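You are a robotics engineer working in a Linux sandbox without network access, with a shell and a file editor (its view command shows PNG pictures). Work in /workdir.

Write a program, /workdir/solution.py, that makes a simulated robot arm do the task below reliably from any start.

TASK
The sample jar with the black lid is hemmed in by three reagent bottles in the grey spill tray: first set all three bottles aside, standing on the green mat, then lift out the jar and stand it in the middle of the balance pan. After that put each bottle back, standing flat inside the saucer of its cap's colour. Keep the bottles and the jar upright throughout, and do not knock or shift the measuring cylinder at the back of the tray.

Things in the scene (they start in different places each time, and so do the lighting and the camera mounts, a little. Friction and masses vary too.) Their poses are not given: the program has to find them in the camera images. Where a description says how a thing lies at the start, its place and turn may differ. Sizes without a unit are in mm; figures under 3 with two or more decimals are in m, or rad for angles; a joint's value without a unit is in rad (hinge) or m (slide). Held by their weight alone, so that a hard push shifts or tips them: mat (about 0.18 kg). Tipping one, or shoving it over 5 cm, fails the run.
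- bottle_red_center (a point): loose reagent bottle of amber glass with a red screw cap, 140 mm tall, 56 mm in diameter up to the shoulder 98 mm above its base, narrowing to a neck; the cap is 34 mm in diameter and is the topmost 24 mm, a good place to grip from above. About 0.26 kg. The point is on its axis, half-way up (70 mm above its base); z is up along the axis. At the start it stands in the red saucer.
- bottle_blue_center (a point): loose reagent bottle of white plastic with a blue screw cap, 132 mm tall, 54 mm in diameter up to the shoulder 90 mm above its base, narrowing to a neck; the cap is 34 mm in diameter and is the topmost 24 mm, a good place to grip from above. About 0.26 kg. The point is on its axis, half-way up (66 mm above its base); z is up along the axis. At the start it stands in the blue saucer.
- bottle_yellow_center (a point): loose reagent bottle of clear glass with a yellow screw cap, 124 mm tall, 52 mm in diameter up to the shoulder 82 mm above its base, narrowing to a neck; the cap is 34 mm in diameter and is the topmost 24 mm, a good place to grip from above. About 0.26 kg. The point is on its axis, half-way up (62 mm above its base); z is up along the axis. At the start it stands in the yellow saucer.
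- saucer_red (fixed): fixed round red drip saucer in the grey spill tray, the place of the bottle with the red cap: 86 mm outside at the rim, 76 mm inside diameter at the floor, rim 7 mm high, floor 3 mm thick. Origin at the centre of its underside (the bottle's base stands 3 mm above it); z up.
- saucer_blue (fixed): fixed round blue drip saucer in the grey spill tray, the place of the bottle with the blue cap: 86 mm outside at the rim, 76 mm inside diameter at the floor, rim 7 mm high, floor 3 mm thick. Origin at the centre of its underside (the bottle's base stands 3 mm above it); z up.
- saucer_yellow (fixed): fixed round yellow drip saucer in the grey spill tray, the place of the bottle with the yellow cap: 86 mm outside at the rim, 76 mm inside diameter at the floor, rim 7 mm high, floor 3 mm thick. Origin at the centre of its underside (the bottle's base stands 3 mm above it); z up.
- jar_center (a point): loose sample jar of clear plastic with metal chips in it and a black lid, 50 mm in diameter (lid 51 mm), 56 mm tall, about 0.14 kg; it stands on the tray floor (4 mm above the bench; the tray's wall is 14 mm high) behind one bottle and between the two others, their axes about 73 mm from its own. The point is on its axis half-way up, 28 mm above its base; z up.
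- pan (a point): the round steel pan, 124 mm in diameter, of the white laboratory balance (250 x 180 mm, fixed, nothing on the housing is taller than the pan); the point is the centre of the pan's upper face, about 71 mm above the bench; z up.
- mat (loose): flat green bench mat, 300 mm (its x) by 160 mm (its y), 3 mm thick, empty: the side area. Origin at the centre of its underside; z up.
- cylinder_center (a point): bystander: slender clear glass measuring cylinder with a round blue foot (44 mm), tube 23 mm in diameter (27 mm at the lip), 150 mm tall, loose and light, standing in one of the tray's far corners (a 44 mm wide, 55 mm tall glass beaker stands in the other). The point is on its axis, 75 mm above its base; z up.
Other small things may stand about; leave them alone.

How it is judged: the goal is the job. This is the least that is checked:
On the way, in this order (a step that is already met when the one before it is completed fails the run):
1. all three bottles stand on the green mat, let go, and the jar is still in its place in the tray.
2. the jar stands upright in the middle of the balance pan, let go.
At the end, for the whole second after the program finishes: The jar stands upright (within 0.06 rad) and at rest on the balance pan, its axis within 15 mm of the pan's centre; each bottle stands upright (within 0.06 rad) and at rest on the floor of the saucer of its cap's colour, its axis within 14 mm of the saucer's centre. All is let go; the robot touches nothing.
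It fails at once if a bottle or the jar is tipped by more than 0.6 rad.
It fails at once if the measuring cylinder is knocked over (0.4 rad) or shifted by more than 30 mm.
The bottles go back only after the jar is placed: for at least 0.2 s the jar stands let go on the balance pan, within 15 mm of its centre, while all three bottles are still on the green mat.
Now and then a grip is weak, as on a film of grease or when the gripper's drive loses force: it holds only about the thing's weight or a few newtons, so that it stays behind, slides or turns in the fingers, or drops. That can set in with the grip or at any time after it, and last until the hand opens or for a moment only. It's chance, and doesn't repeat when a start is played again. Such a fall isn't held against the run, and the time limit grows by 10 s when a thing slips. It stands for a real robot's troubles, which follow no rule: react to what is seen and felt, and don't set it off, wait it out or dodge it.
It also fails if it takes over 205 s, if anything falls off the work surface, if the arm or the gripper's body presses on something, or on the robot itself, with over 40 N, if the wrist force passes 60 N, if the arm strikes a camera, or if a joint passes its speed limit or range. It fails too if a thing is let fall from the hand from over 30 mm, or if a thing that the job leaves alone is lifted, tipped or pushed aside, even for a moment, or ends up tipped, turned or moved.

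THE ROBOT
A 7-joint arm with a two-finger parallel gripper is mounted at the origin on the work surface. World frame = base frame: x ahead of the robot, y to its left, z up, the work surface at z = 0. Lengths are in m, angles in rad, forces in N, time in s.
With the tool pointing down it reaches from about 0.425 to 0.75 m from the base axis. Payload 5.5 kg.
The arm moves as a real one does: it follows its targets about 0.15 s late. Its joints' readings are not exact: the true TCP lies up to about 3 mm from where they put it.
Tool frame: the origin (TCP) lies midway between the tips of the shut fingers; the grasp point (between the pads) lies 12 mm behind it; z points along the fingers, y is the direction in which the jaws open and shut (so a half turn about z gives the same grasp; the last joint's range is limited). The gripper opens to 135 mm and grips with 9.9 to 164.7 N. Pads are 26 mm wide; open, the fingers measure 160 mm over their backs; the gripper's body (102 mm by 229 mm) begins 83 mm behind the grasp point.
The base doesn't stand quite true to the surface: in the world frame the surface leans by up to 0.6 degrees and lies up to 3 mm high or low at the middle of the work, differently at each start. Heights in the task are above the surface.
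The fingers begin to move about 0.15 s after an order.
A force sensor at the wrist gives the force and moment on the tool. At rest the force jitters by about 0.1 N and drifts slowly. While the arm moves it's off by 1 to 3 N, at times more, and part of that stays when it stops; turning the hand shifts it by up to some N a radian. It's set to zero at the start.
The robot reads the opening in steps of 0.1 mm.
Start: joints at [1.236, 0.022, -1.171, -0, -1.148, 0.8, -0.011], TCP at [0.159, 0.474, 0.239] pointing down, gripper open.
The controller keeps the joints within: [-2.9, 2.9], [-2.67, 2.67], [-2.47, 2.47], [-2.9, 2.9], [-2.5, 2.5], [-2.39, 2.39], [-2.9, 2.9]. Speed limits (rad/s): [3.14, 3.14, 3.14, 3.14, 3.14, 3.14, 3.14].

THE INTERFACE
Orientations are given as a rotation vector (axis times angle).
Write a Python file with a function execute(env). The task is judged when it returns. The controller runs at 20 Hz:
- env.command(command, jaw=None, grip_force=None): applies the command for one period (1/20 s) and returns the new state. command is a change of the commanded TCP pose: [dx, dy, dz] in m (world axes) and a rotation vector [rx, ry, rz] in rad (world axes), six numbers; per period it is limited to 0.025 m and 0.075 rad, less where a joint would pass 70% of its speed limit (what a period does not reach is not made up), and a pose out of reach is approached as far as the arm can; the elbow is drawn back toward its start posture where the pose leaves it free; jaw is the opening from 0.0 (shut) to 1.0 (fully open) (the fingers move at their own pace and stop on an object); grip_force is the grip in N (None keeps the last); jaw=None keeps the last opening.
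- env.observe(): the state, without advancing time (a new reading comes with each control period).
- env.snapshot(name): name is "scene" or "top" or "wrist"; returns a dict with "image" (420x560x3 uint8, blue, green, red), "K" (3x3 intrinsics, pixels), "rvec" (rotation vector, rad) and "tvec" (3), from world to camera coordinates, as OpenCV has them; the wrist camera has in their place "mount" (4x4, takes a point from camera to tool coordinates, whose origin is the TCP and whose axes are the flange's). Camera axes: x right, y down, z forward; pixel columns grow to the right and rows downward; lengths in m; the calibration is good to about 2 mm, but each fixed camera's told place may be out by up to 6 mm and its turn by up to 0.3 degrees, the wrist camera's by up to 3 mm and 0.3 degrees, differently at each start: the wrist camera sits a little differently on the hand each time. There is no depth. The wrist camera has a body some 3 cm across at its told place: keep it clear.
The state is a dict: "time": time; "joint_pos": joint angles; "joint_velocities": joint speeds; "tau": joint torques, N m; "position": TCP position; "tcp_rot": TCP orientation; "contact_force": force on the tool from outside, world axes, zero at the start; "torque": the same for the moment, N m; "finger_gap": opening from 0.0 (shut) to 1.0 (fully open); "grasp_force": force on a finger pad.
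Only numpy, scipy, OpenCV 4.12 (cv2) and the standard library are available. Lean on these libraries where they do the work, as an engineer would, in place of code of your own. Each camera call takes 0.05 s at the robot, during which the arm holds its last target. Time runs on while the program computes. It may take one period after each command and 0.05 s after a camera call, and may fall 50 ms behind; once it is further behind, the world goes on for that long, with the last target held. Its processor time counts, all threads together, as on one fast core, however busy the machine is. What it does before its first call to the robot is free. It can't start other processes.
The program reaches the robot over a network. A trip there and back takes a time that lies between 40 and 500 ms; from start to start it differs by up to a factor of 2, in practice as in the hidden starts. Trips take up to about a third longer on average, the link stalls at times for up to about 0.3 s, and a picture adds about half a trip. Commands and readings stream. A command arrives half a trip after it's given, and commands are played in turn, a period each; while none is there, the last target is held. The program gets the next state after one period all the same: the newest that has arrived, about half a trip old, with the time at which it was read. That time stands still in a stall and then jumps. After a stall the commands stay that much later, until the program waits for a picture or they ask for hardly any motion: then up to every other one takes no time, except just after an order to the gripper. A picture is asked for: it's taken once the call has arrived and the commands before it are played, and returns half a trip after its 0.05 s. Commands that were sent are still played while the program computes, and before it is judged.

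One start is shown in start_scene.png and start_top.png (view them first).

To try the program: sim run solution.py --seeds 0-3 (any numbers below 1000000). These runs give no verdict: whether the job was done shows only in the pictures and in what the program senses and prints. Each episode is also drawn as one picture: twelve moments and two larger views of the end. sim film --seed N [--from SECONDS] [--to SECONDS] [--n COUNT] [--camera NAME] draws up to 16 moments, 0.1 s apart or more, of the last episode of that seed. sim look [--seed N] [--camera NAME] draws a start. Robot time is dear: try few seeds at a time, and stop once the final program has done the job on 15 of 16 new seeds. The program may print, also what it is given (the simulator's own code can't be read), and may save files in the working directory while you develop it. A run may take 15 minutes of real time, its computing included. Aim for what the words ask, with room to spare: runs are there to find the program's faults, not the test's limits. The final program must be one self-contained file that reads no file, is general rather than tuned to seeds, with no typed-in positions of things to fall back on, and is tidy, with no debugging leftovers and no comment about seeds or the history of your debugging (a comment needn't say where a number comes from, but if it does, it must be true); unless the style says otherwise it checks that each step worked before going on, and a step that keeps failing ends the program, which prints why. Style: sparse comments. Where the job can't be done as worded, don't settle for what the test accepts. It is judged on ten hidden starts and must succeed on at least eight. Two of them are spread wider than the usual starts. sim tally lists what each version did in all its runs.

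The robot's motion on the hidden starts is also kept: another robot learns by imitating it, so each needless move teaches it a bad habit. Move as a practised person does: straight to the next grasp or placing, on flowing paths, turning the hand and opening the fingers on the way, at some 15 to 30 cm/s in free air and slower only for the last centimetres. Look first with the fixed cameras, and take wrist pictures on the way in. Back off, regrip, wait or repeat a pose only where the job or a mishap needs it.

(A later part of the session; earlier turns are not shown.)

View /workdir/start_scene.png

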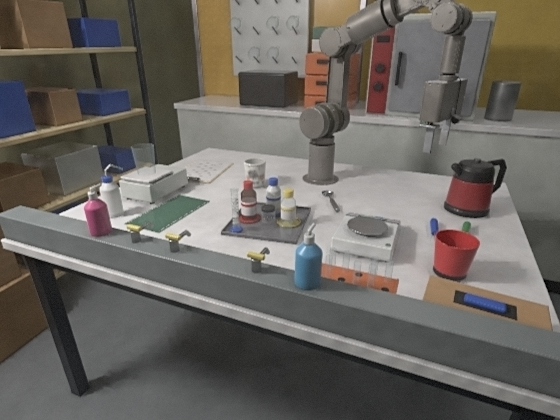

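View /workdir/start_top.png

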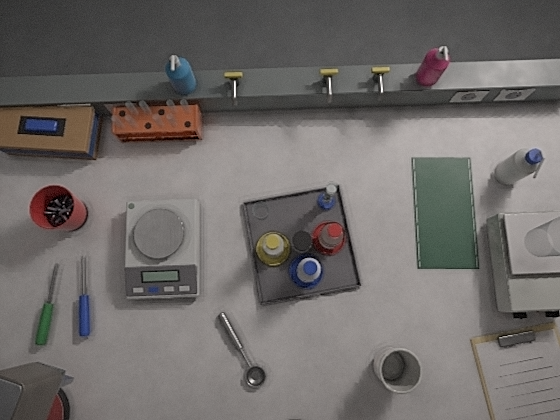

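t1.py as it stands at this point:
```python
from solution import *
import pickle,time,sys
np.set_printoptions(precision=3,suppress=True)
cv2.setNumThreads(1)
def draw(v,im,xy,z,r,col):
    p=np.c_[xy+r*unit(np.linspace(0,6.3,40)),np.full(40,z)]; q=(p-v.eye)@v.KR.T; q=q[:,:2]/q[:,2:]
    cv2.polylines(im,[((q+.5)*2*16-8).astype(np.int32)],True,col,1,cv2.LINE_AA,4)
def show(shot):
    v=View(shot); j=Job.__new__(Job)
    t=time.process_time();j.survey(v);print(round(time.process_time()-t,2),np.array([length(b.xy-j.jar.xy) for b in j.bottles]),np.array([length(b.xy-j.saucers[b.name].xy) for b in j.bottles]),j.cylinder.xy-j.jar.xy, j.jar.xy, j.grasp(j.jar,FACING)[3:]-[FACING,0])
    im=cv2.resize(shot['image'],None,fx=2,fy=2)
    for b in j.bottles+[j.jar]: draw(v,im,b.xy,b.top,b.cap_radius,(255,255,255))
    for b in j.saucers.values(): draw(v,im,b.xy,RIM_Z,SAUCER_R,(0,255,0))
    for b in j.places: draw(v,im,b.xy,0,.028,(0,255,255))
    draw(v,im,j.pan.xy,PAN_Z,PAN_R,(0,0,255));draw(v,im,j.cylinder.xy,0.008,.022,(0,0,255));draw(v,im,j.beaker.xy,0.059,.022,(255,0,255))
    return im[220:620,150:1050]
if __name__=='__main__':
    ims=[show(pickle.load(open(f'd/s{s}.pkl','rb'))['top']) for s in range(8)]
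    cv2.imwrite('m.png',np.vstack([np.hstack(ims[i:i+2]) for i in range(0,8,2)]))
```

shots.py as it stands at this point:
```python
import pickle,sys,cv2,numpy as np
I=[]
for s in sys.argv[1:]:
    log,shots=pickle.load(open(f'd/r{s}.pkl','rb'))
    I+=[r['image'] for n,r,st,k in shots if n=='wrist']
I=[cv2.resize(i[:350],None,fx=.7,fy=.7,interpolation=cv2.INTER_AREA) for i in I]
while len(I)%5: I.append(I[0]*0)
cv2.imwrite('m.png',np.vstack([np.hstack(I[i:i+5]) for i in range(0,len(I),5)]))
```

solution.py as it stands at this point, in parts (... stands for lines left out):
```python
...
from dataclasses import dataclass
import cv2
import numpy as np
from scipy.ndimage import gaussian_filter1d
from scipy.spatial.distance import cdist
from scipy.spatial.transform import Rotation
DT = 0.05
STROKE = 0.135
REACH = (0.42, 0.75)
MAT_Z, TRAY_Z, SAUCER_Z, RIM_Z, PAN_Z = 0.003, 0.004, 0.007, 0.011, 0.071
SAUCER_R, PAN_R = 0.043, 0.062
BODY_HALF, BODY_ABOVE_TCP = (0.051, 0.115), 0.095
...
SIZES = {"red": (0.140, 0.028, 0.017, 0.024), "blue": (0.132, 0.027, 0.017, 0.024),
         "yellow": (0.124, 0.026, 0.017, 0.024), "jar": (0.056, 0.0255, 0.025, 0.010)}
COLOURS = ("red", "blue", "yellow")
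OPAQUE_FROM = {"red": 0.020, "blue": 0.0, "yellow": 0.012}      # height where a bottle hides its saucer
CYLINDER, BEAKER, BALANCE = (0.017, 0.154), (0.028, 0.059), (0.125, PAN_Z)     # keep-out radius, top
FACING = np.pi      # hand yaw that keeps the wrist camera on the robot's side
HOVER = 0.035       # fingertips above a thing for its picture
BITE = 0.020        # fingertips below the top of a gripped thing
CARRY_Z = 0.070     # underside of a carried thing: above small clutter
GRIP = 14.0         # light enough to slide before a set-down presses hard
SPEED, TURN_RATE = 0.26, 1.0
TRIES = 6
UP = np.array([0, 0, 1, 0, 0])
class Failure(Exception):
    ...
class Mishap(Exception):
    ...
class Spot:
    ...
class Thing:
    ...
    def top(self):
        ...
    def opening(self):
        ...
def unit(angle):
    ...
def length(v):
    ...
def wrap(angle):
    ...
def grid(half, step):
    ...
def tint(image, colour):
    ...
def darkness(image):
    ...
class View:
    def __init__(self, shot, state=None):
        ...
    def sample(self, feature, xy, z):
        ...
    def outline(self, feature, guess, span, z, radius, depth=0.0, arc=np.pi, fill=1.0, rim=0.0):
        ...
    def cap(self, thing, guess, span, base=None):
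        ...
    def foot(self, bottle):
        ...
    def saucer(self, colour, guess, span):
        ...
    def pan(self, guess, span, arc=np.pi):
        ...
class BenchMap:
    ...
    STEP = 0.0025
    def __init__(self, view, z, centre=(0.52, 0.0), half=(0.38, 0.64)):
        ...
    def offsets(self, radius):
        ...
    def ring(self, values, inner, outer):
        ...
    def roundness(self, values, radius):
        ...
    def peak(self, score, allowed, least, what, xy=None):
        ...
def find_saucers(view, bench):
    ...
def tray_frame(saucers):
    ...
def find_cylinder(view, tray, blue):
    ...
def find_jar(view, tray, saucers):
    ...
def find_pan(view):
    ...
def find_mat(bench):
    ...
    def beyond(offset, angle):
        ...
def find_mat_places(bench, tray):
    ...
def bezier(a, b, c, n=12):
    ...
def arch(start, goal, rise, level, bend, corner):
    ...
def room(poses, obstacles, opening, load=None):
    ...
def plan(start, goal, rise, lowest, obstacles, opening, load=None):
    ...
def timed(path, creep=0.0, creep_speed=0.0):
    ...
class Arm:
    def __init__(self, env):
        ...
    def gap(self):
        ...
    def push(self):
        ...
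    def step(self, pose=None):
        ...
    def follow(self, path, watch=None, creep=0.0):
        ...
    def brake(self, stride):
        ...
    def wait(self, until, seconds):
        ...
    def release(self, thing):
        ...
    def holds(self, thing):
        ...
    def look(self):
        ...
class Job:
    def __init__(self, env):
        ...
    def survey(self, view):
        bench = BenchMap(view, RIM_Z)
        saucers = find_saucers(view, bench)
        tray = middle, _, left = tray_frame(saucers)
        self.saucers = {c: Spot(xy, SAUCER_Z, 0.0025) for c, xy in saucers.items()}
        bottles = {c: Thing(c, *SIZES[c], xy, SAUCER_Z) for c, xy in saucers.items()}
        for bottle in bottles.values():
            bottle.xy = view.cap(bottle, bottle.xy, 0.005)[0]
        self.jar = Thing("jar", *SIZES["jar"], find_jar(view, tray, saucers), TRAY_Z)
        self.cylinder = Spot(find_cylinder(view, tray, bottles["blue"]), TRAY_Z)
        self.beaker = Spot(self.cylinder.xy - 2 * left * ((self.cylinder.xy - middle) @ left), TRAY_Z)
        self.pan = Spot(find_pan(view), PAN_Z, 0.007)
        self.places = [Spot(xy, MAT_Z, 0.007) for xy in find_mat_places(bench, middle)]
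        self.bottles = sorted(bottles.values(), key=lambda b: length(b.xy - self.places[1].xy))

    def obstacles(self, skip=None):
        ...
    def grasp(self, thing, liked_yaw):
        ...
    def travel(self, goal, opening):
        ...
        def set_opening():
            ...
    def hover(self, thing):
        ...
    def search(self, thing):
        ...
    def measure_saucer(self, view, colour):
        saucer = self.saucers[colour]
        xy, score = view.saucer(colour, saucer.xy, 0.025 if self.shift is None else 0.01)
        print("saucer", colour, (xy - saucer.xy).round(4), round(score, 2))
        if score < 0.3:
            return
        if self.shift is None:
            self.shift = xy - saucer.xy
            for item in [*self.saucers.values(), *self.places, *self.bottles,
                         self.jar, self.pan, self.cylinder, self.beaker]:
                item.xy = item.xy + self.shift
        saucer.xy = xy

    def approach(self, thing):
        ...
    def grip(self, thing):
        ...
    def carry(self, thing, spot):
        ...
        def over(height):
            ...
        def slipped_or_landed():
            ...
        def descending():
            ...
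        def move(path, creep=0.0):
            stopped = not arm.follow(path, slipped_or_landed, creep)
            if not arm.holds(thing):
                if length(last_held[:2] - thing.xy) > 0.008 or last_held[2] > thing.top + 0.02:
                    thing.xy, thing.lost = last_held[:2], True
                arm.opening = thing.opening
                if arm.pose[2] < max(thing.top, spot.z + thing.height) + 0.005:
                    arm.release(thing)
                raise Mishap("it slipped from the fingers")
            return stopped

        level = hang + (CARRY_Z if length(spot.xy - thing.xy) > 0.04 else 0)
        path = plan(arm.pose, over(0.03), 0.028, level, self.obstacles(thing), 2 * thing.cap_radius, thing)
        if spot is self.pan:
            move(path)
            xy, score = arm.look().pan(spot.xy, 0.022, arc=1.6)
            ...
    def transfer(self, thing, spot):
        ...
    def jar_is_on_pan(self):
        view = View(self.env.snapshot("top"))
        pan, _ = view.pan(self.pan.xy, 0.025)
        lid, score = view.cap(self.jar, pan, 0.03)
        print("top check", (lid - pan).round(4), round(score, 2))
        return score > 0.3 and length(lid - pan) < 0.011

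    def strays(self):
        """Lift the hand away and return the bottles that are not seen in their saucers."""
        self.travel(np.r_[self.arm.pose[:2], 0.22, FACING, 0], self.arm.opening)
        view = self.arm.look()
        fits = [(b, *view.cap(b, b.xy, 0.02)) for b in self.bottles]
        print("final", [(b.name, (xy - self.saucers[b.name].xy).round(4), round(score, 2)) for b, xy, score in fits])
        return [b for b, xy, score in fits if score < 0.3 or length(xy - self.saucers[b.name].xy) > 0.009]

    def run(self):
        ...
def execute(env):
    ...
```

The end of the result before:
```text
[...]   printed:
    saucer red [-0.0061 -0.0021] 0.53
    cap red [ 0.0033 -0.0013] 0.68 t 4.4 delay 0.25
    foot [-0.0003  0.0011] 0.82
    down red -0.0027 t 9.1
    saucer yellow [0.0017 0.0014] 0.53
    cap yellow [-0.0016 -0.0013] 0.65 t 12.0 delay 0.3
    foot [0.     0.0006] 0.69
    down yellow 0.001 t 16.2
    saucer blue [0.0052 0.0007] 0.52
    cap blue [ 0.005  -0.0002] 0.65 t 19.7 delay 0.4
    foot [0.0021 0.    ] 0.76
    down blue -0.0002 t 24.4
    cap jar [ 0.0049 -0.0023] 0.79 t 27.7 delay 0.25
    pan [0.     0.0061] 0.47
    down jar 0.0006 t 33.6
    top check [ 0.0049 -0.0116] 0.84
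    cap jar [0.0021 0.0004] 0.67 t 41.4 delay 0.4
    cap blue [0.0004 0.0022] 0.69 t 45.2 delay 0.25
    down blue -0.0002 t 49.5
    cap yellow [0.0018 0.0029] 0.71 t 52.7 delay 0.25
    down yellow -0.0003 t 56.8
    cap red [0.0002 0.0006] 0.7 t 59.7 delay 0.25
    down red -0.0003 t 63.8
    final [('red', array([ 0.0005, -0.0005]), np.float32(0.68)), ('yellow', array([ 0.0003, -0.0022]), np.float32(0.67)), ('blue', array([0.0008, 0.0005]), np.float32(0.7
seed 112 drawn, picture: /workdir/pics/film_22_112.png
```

```bash
cd /workdir; cat > t8.py <<'E'
from t1 import *
np.set_printoptions(precision=1,suppress=True,linewidth=200)
ims=[]
for s in (116,101,109,112):
    log,shots=pickle.load(open(f'd/r{s}.pkl','rb'))
    j=Job.__new__(Job); j.survey(View(shots[0][1]))
    n,r,st,k=[x for x in shots if x[0]=='top'][1]; v=View(r)
    pan,sc=v.pan(j.pan.xy,.025); j.jar.z=PAN_Z; lid,_=v.cap(j.jar,pan,.03); print(s,(pan-j.pan.xy)*1000,sc)
    im=cv2.resize(r['image'],None,fx=2,fy=2,interpolation=cv2.INTER_CUBIC); raw=im.copy(); draw(v,im,pan,PAN_Z,PAN_R,(0,0,255)); draw(v,im,lid,j.jar.top,.025,(0,255,0))
    q=v.KR@(np.r_[pan,PAN_Z]-v.eye); x,y=(2*q[:2]/q[2]).astype(int); ims.append(np.vstack([cv2.resize(i[y-75:y+75,x-75:x+75],None,fx=3,fy=3,interpolation=cv2.INTER_CUBIC) for i in (raw,im)]))
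    P=shots[0][2]['position']+np.cumsum([l[0][:3] for l in log],0)
    for n,r,st,k in shots:
        if n=='wrist' and k<len(log)-5: print('  ',f"{log[k-1][3]['time']:.2f} {st['time']:.2f} {log[k][3]['time']:.2f}",(log[k-1][3]['position']-P[k-1])*1000,(st['position']-P[k-1])*1000,(log[k][3]['position']-P[k-1])*1000,round(abs(st['joint_velocities']).max(),3))
cv2.imwrite('m.png',np.hstack(ims))
E
python3 t8.py
```

View /workdir/m.png

```text
116 [-1.  1.] 0.43932652
   4.06 4.31 4.36 [-0.5  1.1  7.4] [0.1 0.7 1.5] [0.1 0.7 1.3] 0.008
   11.61 11.87 11.92 [-4.2  4.9  8.5] [ 0.2 -0.   3.3] [ 0.1 -0.1  2.6] 0.026
   19.17 19.49 19.54 [-3.3  7.8  8.3] [0.1 0.8 3.5] [0.1 0.7 2.8] 0.026
   27.04 27.32 27.46 [-0.5  0.9  7.4] [0.3 0.4 1.4] [0.4 0.4 1. ] 0.01
   31.41 31.65 31.70 [-0.6  4.7  3. ] [-1.2  1.5  0.2] [-1.1  1.4 -0.1] 0.01
   37.86 38.16 38.20 [0.7 1.3 2. ] [0.5 1.4 2.1] [0.5 1.5 2.2] 0.004
   45.22 45.52 45.58 [-0.7 -7.3  8. ] [1.1 0.4 3. ] [0.8 0.4 2.3] 0.022
   52.48 52.79 52.84 [ 0.4 -8.6 11.6] [0.2 0.  2.4] [0.2 0.1 1.9] 0.017
101 [0. 1.] 0.41551313
   4.58 4.85 4.89 [-0.8  1.7 11.7] [0.1 0.5 1.8] [0.1 0.4 1.5] 0.017
   12.35 12.66 12.71 [-6.8 -9.8 11.1] [-2.5 -0.1  1.8] [-2.4  0.1  1.7] 0.009
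   19.46 19.66 19.71 [-2.3 -1.3  2.2] [-1.6  0.5  0.9] [-1.6  0.6  0.9] 0.005
   26.40 26.62 26.74 [-0.1 -0.1  3.7] [0.1 0.3 1.3] [0.1 0.3 0.9] 0.008
   30.50 30.82 30.87 [-1.5 -8.8  4. ] [-0.6 -0.1  0.9] [-0.4 -0.   0.8] 0.006
   36.62 36.83 36.87 [0.6 0.6 3.2] [0.2 0.5 1.3] [0.2 0.5 1.1] 0.009
   43.58 43.79 43.84 [-0.6  1.3  2.1] [-1.3  0.4  0.7] [-1.4  0.4  0.6] 0.006
   50.14 50.36 50.41 [-0.8  2.5  2.5] [-0.7  1.3  0.8] [-0.5  1.   0.8] 0.014
   53.31 53.51 53.55 [1.1 1.3 1.5] [0.1 0.4 0.7] [0.1 0.4 0.6] 0.007
109 [0.  2.2] 0.4331766
   5.25 5.49 5.55 [-0.3  0.7  5.1] [0.1 0.4 1.4] [0.1 0.4 1.1] 0.006
   13.28 13.61 13.67 [-10.8 -13.   11.3] [-2.   0.7  1.5] [-1.8  0.9  1.4] 0.011
   21.12 21.37 21.42 [-1.8 -1.3  2.7] [-0.2 -0.   1.6] [-0.1  0.   1.6] 0.007
   28.73 28.97 29.01 [-0.3  0.3  3.9] [0.2 0.7 1.1] [0.2 0.8 1. ] 0.008
   32.97 33.18 33.24 [ 1.3 -5.3  2.5] [0.2 0.  1. ] [0.2 0.2 0.8] 0.009
   39.66 39.88 39.92 [-1.5  0.6  1.6] [-0.5 -0.2  1.5] [-0.4 -0.3  1.5] 0.01
   47.62 48.00 48.06 [ 8.  14.5 12.6] [-0.9  1.6  0.7] [-0.5  1.2  0.7] 0.019
   55.27 55.55 55.58 [2.4 6.2 6.6] [-0.6  0.9  0.8] [-0.6  0.8  0.7] 0.01
112 [-8.1 23.5] 0.41068435
   4.20 4.36 4.41 [-0.2  0.8  3.6] [0.1 0.7 1.6] [0.1 0.7 1.3] 0.011
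   11.82 12.01 12.07 [-0.1  2.4  7.8] [0.5 0.  2.9] [ 0.4 -0.1  2.2] 0.023
   19.42 19.67 19.73 [-3.3  6.6 10.1] [-0.2  0.1  3.6] [-0.2 -0.   2.7] 0.029
   27.52 27.70 27.83 [-0.5  0.4  2.8] [ 0.  -0.   1.1] [0.1 0.6 0.8] 0.02
   31.44 31.79 31.84 [ 2.3 14.6 12.7] [0.9 0.4 2.9] [0.8 0.5 2.3] 0.02
   41.15 41.42 41.62 [-1.3  6.8  8.4] [-0.5  0.4  3.2] [ 0.7 -0.5  2.9] 0.034
   45.02 45.18 45.23 [-0.8 -0.9  1.3] [-0.2 -0.2  0.7] [-0.1 -0.1  0.7] 0.01
   52.48 52.68 52.73 [-1.3 -2.2  3.8] [0.2 0.1 3. ] [0.5 0.4 2.9] 0.023
   59.53 59.71 59.76 [-0.  -0.8  5.2] [0.3 0.3 2.7] [0.2 0.3 2.2] 0.022
```

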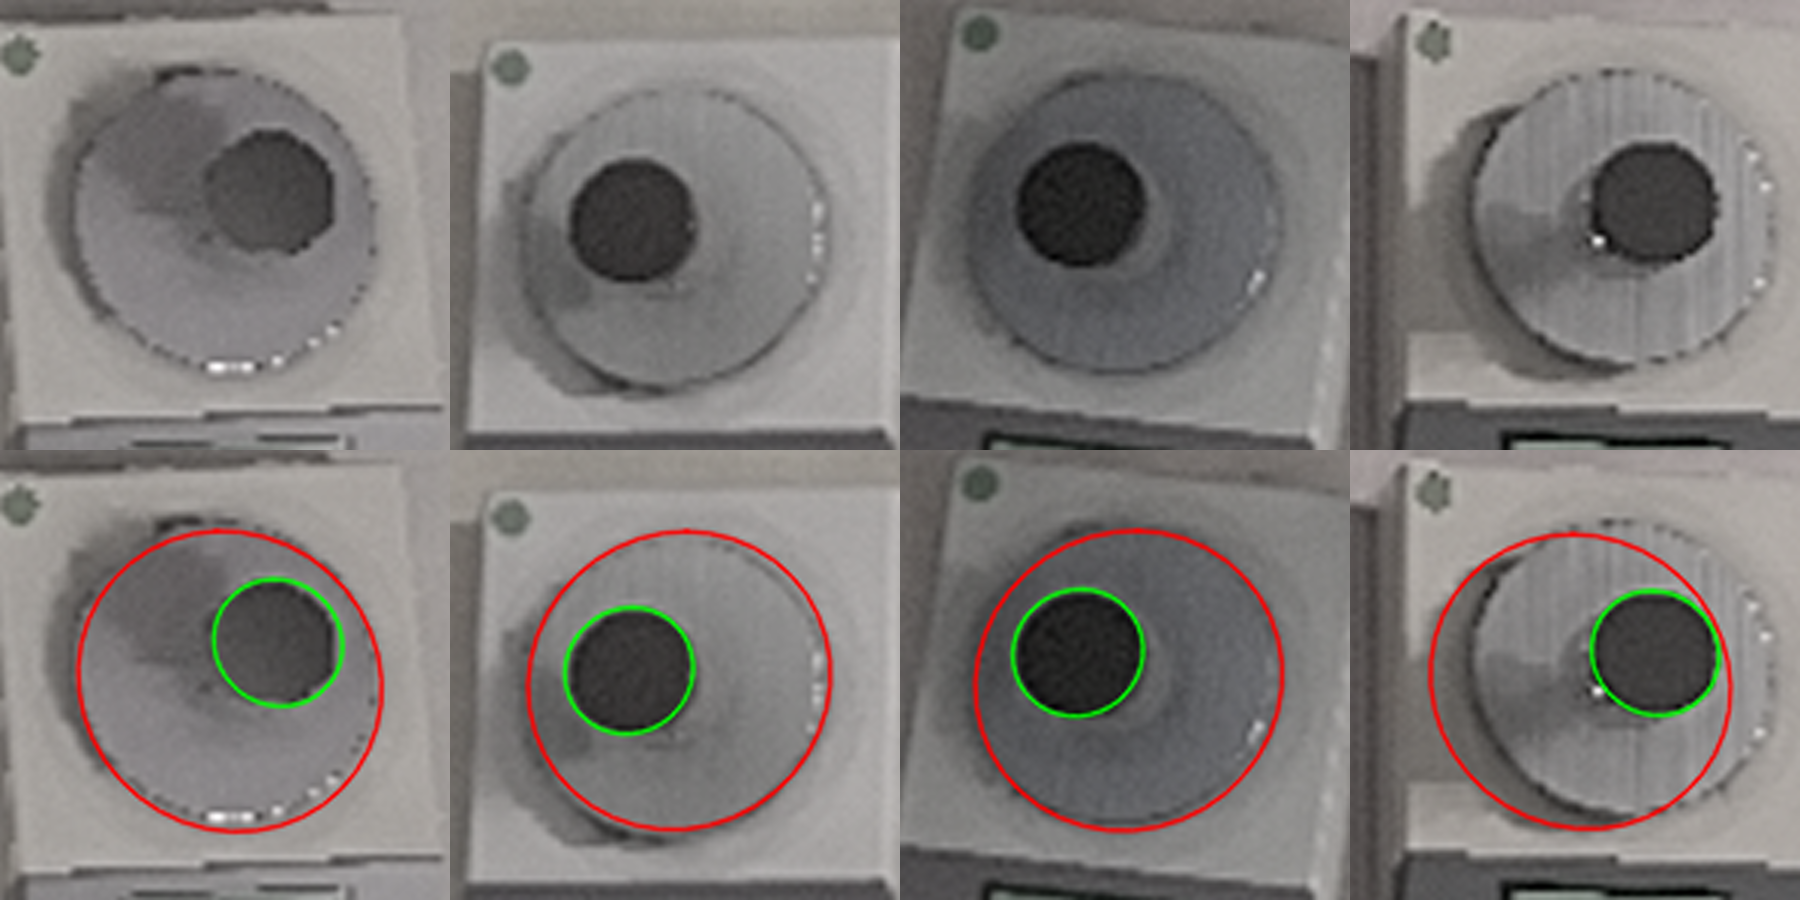

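```bash
cd /workdir; cat > t9.py <<'E'
from t1 import *
np.set_printoptions(precision=1,suppress=True,linewidth=200)
for s in sys.argv[1:]:
    log,shots=pickle.load(open(f'd/r{s}.pkl','rb'))
    j=Job.__new__(Job); j.survey(View(shots[0][1])); print(s)
    W=[(View(r,st),st) for n,r,st,k in shots if n=='wrist']
    for v,st in W:
        o=[]
        for b in j.bottles:
            xy,sc=v.saucer(b.name,j.saucers[b.name].xy,.03); o.append(f"{b.name[0]} {(xy-j.saucers[b.name].xy)*1000} {sc:.2f}" if sc>.4 else '-')
            xy,sc=v.cap(b,j.saucers[b.name].xy,.03); o.append(f"cap {(xy-j.saucers[b.name].xy)*1000}" if sc>.55 else '-')
        print('  ',st['position']*1000,*[x.ljust(22) for x in o])
    print([(round(l[3]['time'],1),l[3]['position']*1000) for a,l in zip(log,log[1:]) if a[1]==0 and l[1]>0], [j.saucers[b.name].xy*1000 for b in j.bottles])
E
python3 t9.py 109 101; python3 shots.py 109
```

View /workdir/m.png

```text
109
   [ 680.3 -140.   167.4] y [-1.7 20.7] 0.54     cap [-4.2 17.9]        r [-0.3 15.7] 0.52     cap [-2.1 16.4]        b [-1.7 18. ] 0.49     -                     
   [611.4 -40.2 183.6] y [-1.  22.8] 0.56     -                      r [ 0.3 18.1] 0.53     cap [-1.1 17.3]        b [-1.5 17.1] 0.53     -                     
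   [689.5  30.1 175.6] y [-1.  21.2] 0.66     -                      r [ 1.1 17.7] 0.82     -                      b [-0.7 16. ] 0.52     cap [-2.  16.3]       
   [685.2 -45.   96.1] y [-1.9 20.3] 0.67     -                      r [ 0.8 16.8] 0.81     -                      b [-0.5 16. ] 0.65     -                     
   [526.5 328.2 138.7] -                      -                      -                      -                      -                      -                     
   [ 537.8 -332.   173.7] -                      -                      r [ 1.7 15.6] 0.45     -                      -                      -                     
   [ 449.9 -342.7  180.5] -                      -                      -                      -                      -                      -                     
   [ 362.7 -343.4  163.2] -                      -                      -                      -                      -                      -                     
   [ 682.1 -123.5  220.1] y [-0.8 21.1] 0.57     cap [ 0.  24.7]        r [-1.1 16.3] 0.55     cap [ 0.5 22.8]        b [-0.4 17.7] 0.46     cap [-0.8 19.7]       
[(10.3, array([ 363.8, -345. ,  108. ])), (18.1, array([ 451.3, -345. ,  125.4])), (26.1, array([ 539.6, -332. ,  117.5])), (35.4, array([531.7, 327.8, 103.5])), (44.4, array([695. ,  22.9, 118.2])), (52.5, array([617.6, -43.7, 128.6])), (60.1, array([ 683.4, -122.8,  111.5]))] [array([ 684.1, -144.4]), array([616. , -62.5]), array([694.4,   6.5])]
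101
   [622.  -76.8 183.8] r [-0.3  4.4] 0.54     cap [-2.3  4.7]        y [-1.5  5. ] 0.63     cap [-1.2  3.3]        b [0.3 3.6] 0.48       cap [-2.1  0. ]       
   [549.3  -0.5 167.8] r [-0.7  9.2] 0.62     -                      y [-2.7  5.5] 0.56     cap [-0.6  5. ]        b [-1.   5.5] 0.49     -                     
   [613.2  70.5 174.9] r [0.7 9. ] 0.80       -                      y [-1.1  6.6] 0.77     -                      b [1.1 5.6] 0.53       cap [0.  2.3]         
   [680.6  10.4  96.3] r [0. 6.] 0.70         -                      y [-1.1  3.8] 0.64     -                      b [0.  4.6] 0.70       -                     
   [551.  309.3 138.6] -                      -                      -                      -                      -                      -                     
   [ 502.4 -235.1  171.3] r [-3.8  5.5] 0.43     -                      y [-5.2  0.7] 0.53     -                      b [-5.1  2.4] 0.42     -                     
   [ 425.8 -222.7  162.2] -                      -                      y [-6.7  3.4] 0.45     -                      -                      -                     
   [ 351.4 -259.4  176.8] -                      -                      -                      -                      -                      -                     
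   [ 353.2 -260.6  176.7] -                      -                      -                      -                      -                      -                     
   [623.3 -75.6 220. ] r [-1.1  6.2] 0.55     cap [-0.5  5.2]        y [-2.   5.4] 0.69     cap [-3.8  5.7]        b [-0.8  3.9] 0.49     cap [0.  4.8]         
[(9.6, array([ 352.3, -260.9,  121.2])), (16.8, array([ 428.2, -223.7,  107.6])), (23.9, array([ 502.9, -236.3,  115.6])), (33.0, array([546.8, 316.5, 104.9])), (40.9, array([618.9,  72.1, 119.7])), (47.5, array([548.4,  -1.5, 111.6])), (52.5, array([ 374.9, -248.2,  174.8])), (57.6, array([625. , -75.8, 127.4]))] [array([624.5, -80. ]), array([550.3,  -7.5]), array([617. ,  66.5])]
```

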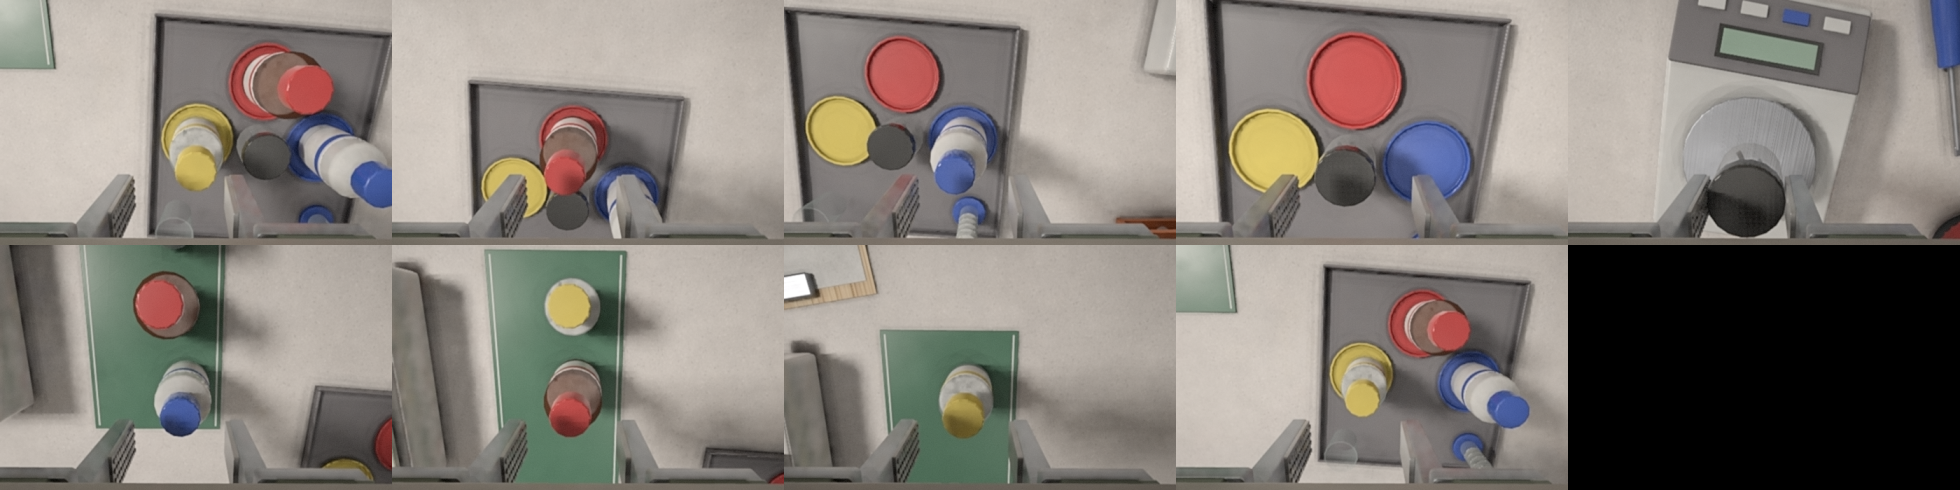

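```bash
cd /workdir; cat > t10.py <<'E'
from t1 import *
np.set_printoptions(precision=1,suppress=True,linewidth=200)
ims=[]
for s in sys.argv[1:]:
    log,shots=pickle.load(open(f'd/r{s}.pkl','rb'))
    j=Job.__new__(Job); T=View(shots[0][1]); j.survey(T)
    r,st=[(r,st) for n,r,st,k in shots if n=='wrist' and 45<st['finger_gap']*135<55][0]; v=View(r,st); p=st['position'][:2]
    pan,sc=v.pan(p,.022,1.6); lid,s2=v.cap(j.jar,p,.012,st['position'][2]+.02-.056)
    t=[x for x in shots if x[0]=='top']; o=''
    if len(t)>1: o=(View(t[1][1]).cap(j.jar,j.pan.xy,.03,PAN_Z)[0]-j.pan.xy)*1000
    print(s,'pan',(pan-p)*1000,round(sc,2),'lid',(lid-p)*1000,round(s2,2),'top',o)
    im=cv2.resize(r['image'],None,fx=2,fy=2); draw(v,im,pan,PAN_Z,PAN_R,(0,0,255)); draw(v,im,lid,st['position'][2]+.02,.025,(0,255,0))
    im2=cv2.resize(shots[0][1]['image'],None,fx=2,fy=2,interpolation=cv2.INTER_CUBIC); draw(T,im2,j.pan.xy,PAN_Z,PAN_R,(0,0,255))
    q=T.KR@(np.r_[j.pan.xy,PAN_Z]-T.eye); x,y=(2*q[:2]/q[2]).astype(int)
    ims.append(np.vstack([im[200:700,290:770],cv2.resize(im2[y-60:y+60,x-80:x+80],None,fx=3,fy=3)]))
cv2.imwrite('m.png',np.vstack([np.hstack(ims[i:i+4]) for i in range(0,len(ims),4)]))
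E
python3 t10.py 116 101 109 112 1 4 7 120
```

View /workdir/m.png

```text
116 pan [12.4 -2.5] 0.52 lid [ 1.3 -1. ] 0.56 top [ 5.7 -0.9]
101 pan [-5.4  6.6] 0.45 lid [-1.8 -0.9] 0.84 top [-6.6  6.6]
109 pan [ 4.6 -0.7] 0.47 lid [-1.5  2.5] 0.85 top [ 1.9 10.7]
112 pan [-0.2  5.8] 0.48 lid [-3.2 -1. ] 0.64 top [-6.7  8.8]
1 pan [ 4.8 -3. ] 0.5 lid [-0.7 -1.9] 0.72 top 
4 pan [0.  2.6] 0.47 lid [-1.9  0.7] 0.57 top 
7 pan [ 1.3 -4.1] 0.46 lid [-0.5 -0.3] 0.77 top 
120 pan [0.5 3. ] 0.49 lid [-2.  -2.5] 0.49 top
```

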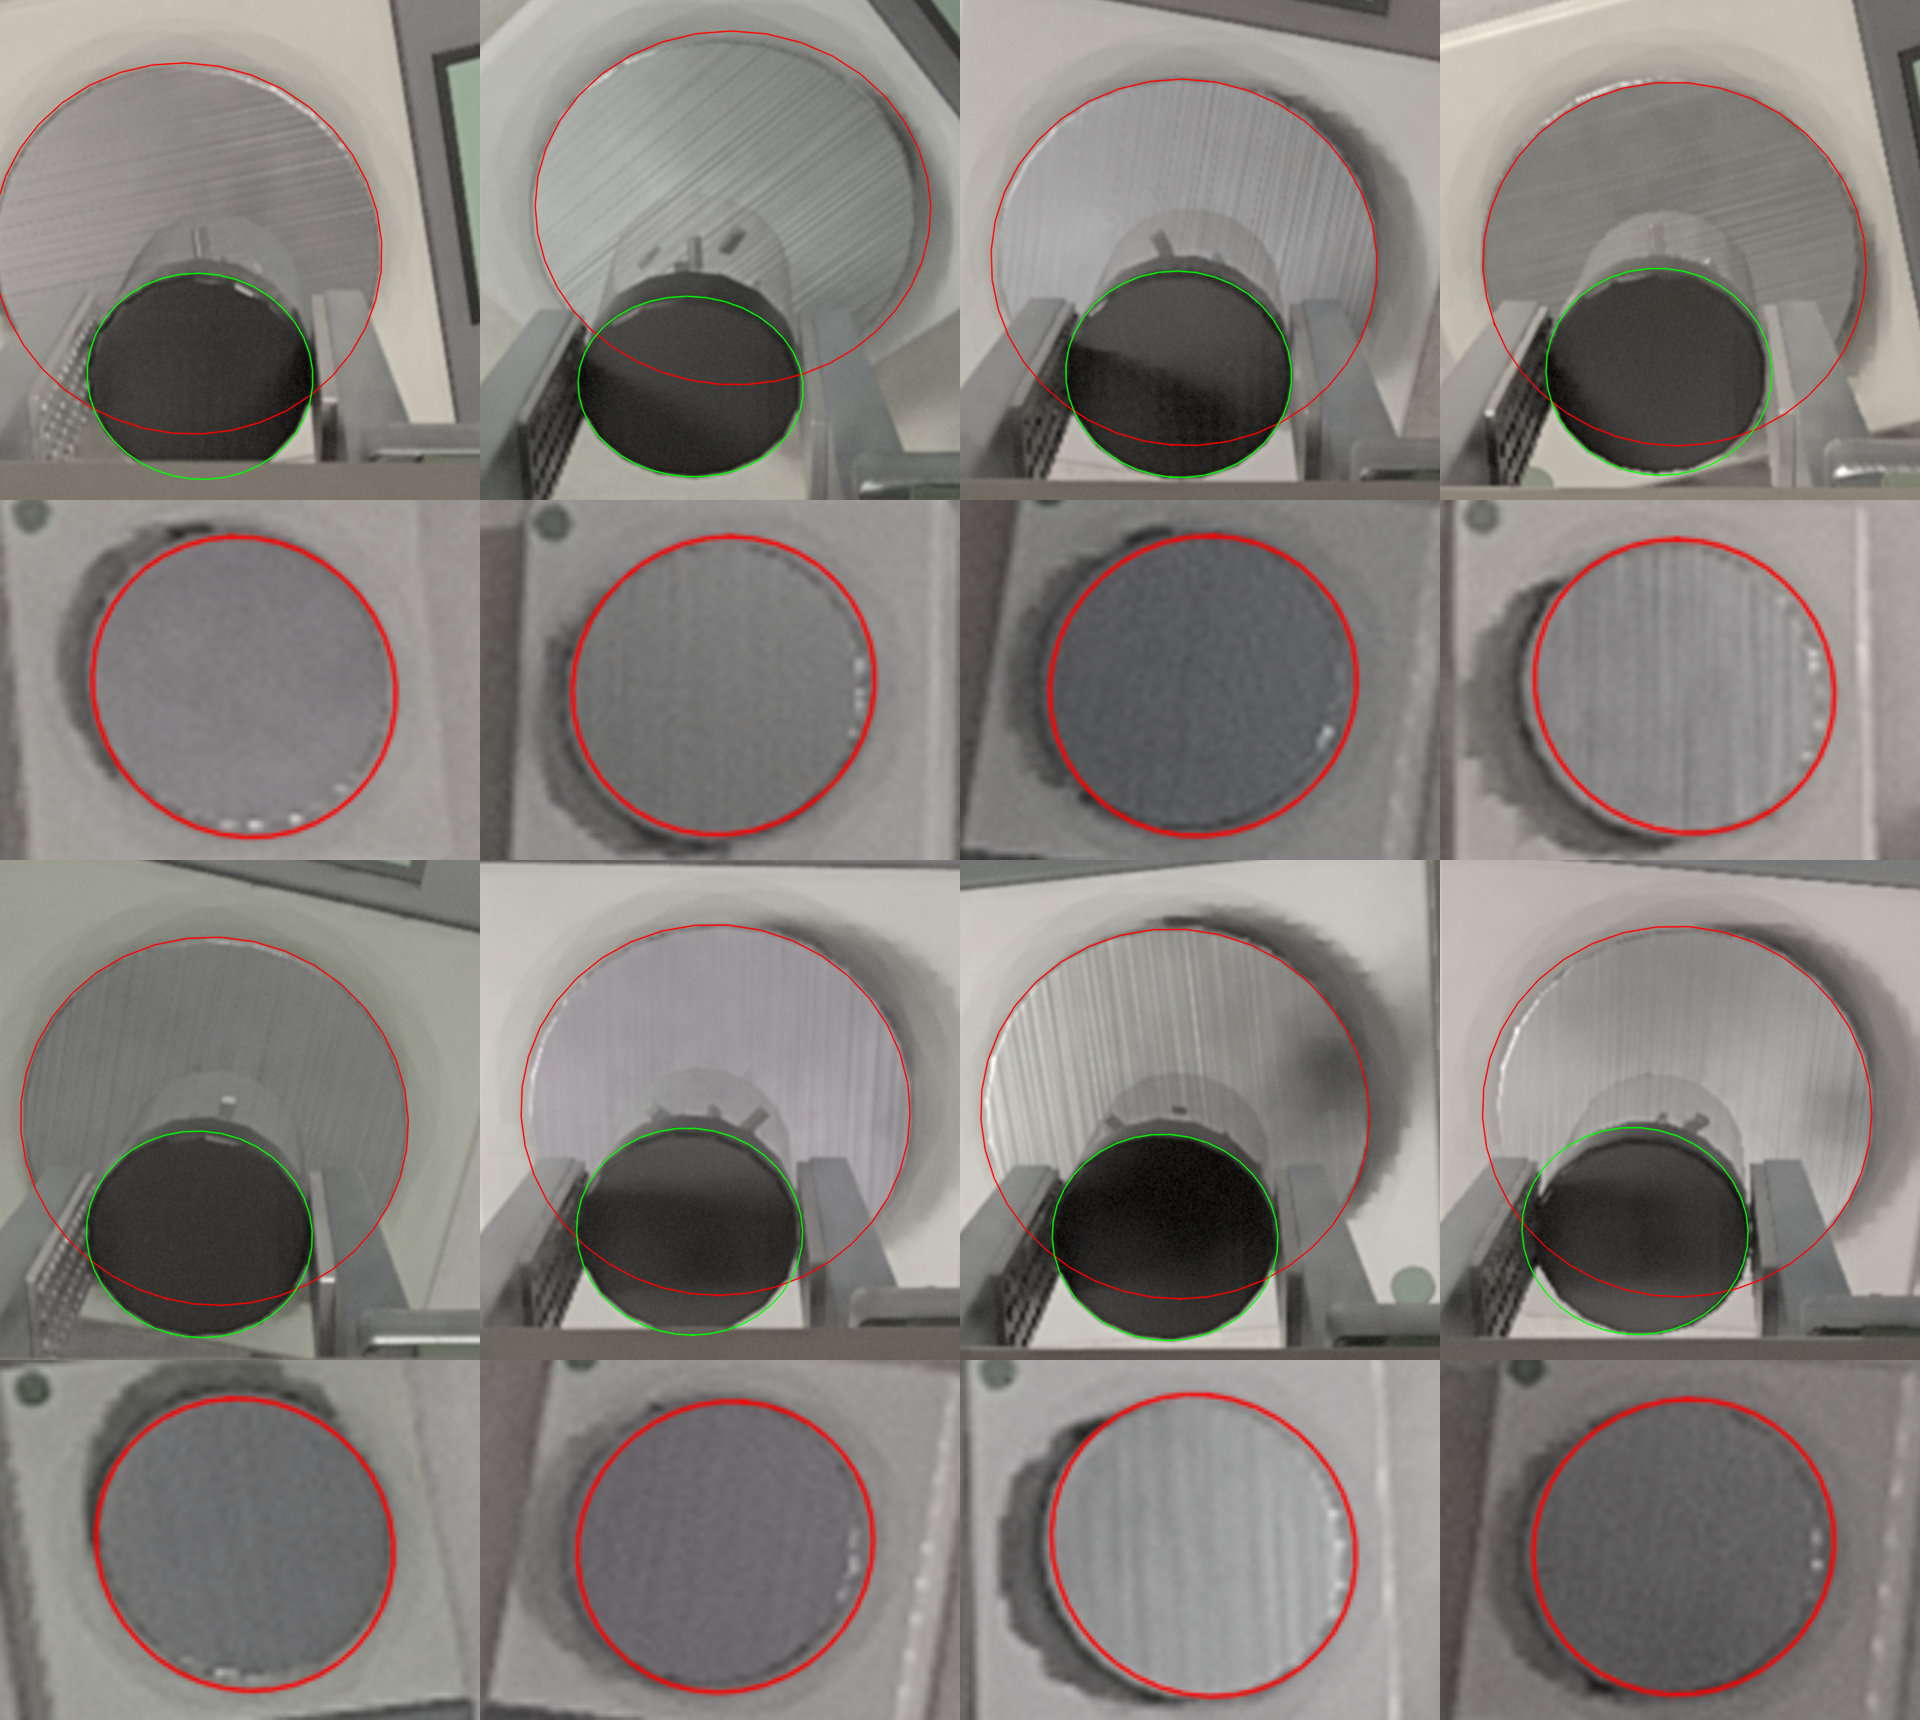

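```bash
cd /workdir; cat > t11.py <<'E'
from t1 import *
np.set_printoptions(precision=1,suppress=True,linewidth=200)
log,shots=pickle.load(open('d/r112.pkl','rb'))
n,r,st,k=[x for x in shots if x[0]=='wrist'][5]; v=View(r,st); j=Job.__new__(Job); j.survey(View(shots[0][1]))
pan,_=v.pan(st['position'][:2],.02); lid,_=v.cap(j.jar,pan,.02,PAN_Z); print('wrist',(lid-pan)*1000)
im=cv2.resize(r['image'],None,fx=2,fy=2); draw(v,im,pan,PAN_Z,PAN_R,(0,0,255)); draw(v,im,lid,.127,.025,(0,255,0)); ims=[im[200:700,290:790]]
for s in (116,101,109,112):
    log,shots=pickle.load(open(f'd/r{s}.pkl','rb')); T=[View(x[1]) for x in shots if x[0]=='top']; j.survey(T[0])
    lid=T[1].cap(j.jar,j.pan.xy,.03,PAN_Z)[0]
    xy=j.pan.xy+grid(.08,.08/250).reshape(501,501,2)
    o=[]
    for t in T:
        b=BenchMap(t,PAN_Z,j.pan.xy,(.1,.1)); sc=b.roundness(darkness(b.image),PAN_R-.001); o.append((b.xy.reshape(-1,2)[sc.argmax()]-j.pan.xy)*1000)
    print(s,(lid-j.pan.xy)*1000,o,T[0].eye*1000,T[1].eye*1000)
    a=np.clip(T[1].sample(T[1].image,xy,PAN_Z)*1.4,0,255).astype(np.uint8)[:500,:500].copy()
    cv2.circle(a,(250,250),int(.062/.08*250),(0,0,255)); cv2.circle(a,tuple((250+(lid-j.pan.xy)/.08*250).astype(int).tolist()),78,(0,255,0)); ims.append(a)
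cv2.imwrite('m.png',np.vstack([np.hstack(ims[:3]),np.hstack(ims[3:]+[ims[0]*0])]))
E
python3 t11.py
```

View /workdir/m.png

```text
wrist [-3.4  2.7]
116 [ 5.7 -0.9] [array([0., 0.]), array([10. , 17.5])] [ 386.3   35.7 1192.8] [ 386.3   35.7 1192.8]
101 [-6.6  6.6] [array([0., 0.]), array([0. , 7.5])] [ 354.7   25.3 1188.3] [ 354.7   25.3 1188.3]
109 [ 1.9 10.7] [array([2.5, 0. ]), array([ 5., 10.])] [ 362.6   51.8 1207.7] [ 362.6   51.8 1207.7]
112 [-6.7  8.8] [array([ 0., 15.]), array([-15.,  20.])] [ 347.9   18.7 1204.9] [ 347.9   18.7 1204.9]
```

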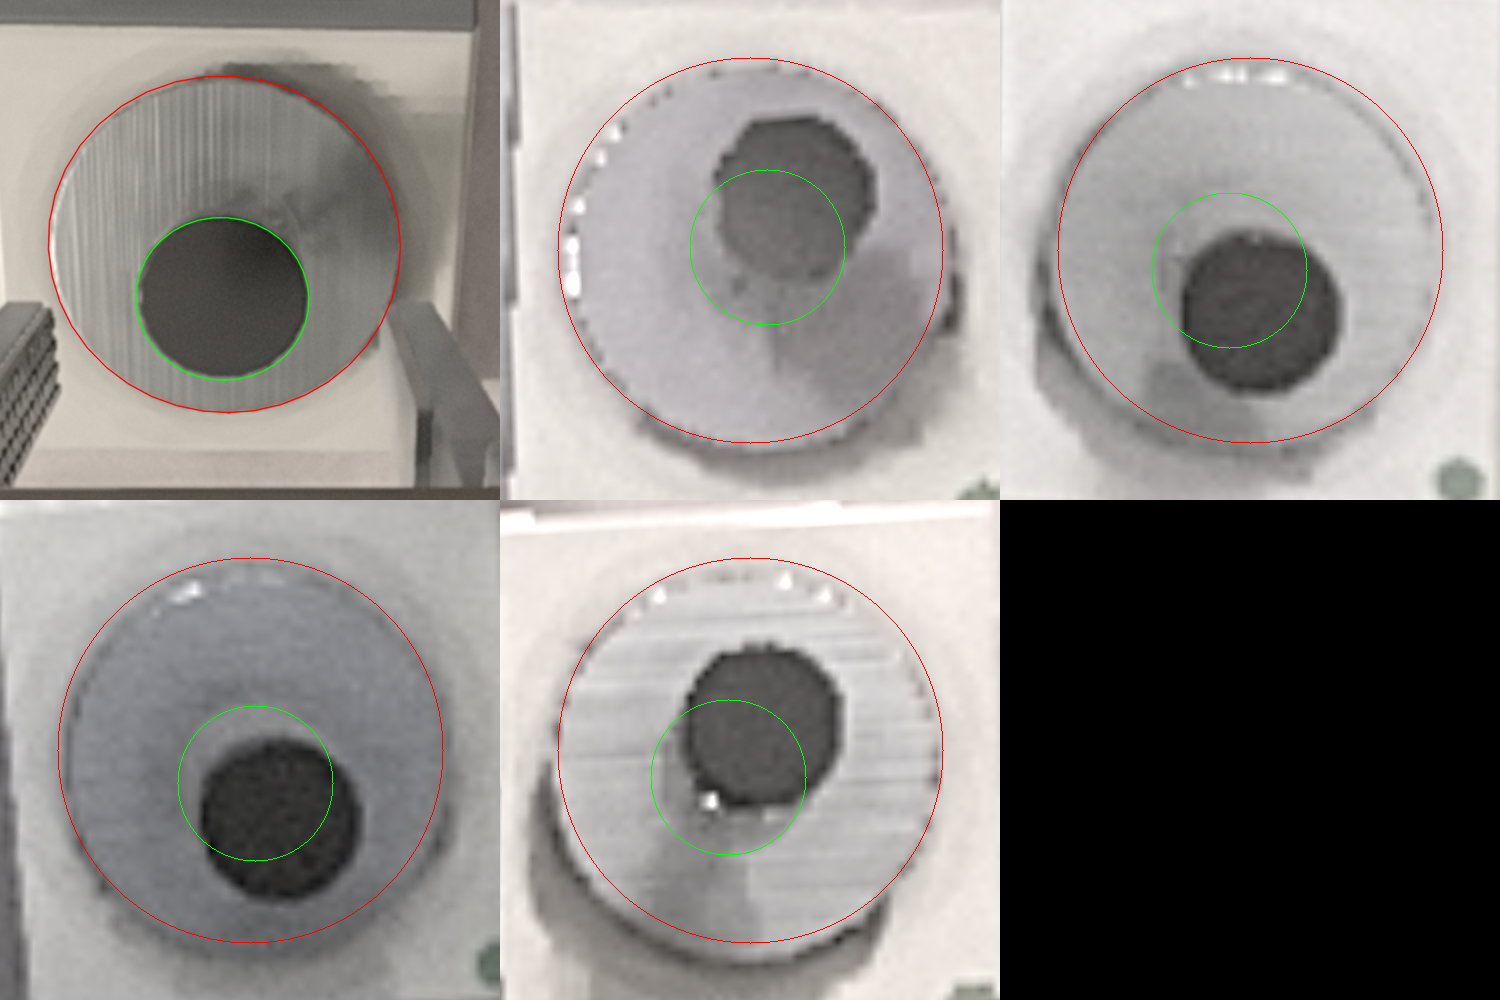

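```bash
cd /workdir; python3 - <<'E'
s=open('solution.py').read()
s=s.replace('''        view = View(self.env.snapshot("top"))
        pan, _ = view.pan(self.pan.xy, 0.025)
        lid, score = view.cap(self.jar, pan, 0.03)
        print("top check", (lid - pan).round(4), round(score, 2))
        return score > 0.3 and length(lid - pan) < 0.011''','''        lid, score = View(self.env.snapshot("top")).cap(self.jar, self.pan_from_top, 0.03)
        print("top check", (lid - self.pan_from_top).round(4), round(score, 2))
        return score > 0.3 and length(lid - self.pan_from_top) < 0.015''')
s=s.replace('''        self.pan = Spot(find_pan(view), PAN_Z, 0.007)''','''        self.pan_from_top = find_pan(view)
        self.pan = Spot(self.pan_from_top, PAN_Z, 0.007)''')
s=s.replace("pan(spot.xy, 0.022, arc=1.6)","pan(spot.xy, 0.028, arc=1.6)").replace("0.025 if self.shift is None","0.035 if self.shift is None")
s=s.replace('''[(b.name, (xy - self.saucers[b.name].xy).round(4), round(score, 2)) for''','''*[f"{(1000*(xy - self.saucers[b.name].xy)).round(1)} {score:.2f}" for''')
open('solution.py','w').write(s)
E
cat > inj.py <<'E'
exec(open('/workdir/dev.py').read())
import json
CFG=json.load(open('/workdir/inj.json'))
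carry=S.Job.carry; count=[0]; job=[None]
def hooked(self,thing,spot):
    count[0]+=1; k=str(count[0]); env=self.env; env.drop=None
    if k in CFG['drop']: env.drop=[spot.xy,CFG['drop'][k],2*thing.cap_radius+.003,6,self.arm]; print('INJECT drop',thing.name)
    if k in CFG['off']:
        print('INJECT offset',thing.name); spot=S.Spot(spot.xy+CFG['off'][k],spot.z,spot.doubt)
    try: return carry(self,thing,spot)
    finally: env.drop=None
S.Job.carry=hooked
cmd=Rec.command
def command(s,c,jaw=None,grip_force=None):
    d=getattr(s,'drop',None)
    if d and d[3]>0 and np.linalg.norm(d[4].pose[:2]-d[0])<d[1]: d[3]-=1; jaw=d[2]/.135
    return cmd(s,c,jaw,grip_force)
Rec.command=command
E
echo '{"drop":{"1":0.2,"5":0.14},"off":{"7":[0.015,0.0]}}' > inj.json; sim run inj.py --seeds 3; mv d/last.pkl d/r3.pkl; python3 shots.py 3
```

View /workdir/m.png

```text
seed 3: ran (44.51 s, 2.05 s of it while the program computed)
  peaks (forces smoothed over 0.04 s; joint_speed as a share of its limit): {'wrist_N': 31.71, 'joint_speed': 0.26}
  printed:
    saucer blue [-0.0014  0.0066] 0.51
    cap blue [ 0.     -0.0022] 0.64 t 4.3 delay 0.3
    foot [0.0018 0.0007] 0.77
    INJECT drop blue
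    blue: it slipped from the fingers
    search blue [ 0.0389 -0.0452] 0.64 0.003
    cap blue [-0.0006 -0.0011] 0.6 t 10.9 delay 0.25
    down blue 0.0024 t 15.0
    saucer yellow [-0.0017 -0.0003] 0.55
    cap yellow [ 0.0016 -0.0018] 0.65 t 18.0 delay 0.3
    foot [0.    0.001] 0.68
    down yellow -0.002 t 22.6
    saucer red [-0.001   0.0003] 0.54
    cap red [-0.002 -0.002] 0.66 t 26.0 delay 0.3
    foot [0.0007 0.0014] 0.82
    down red 0.0003 t 30.8
    cap jar [ 0.0025 -0.0009] 0.69 t 33.9 delay 0.3
    INJECT drop jar
    jar: it slipped from the fingers
    search jar [0.0251 0.0631] 0.35 0.071
    search jar [0.0459 0.1111] 0.39 0.003
    search jar [0.0008 0.0619] 0.39 0.071
    Stopped: the jar is lost or no longer stands upright
seed 3 drawn, picture: /workdir/pics/film_23_3.png
1 run
```

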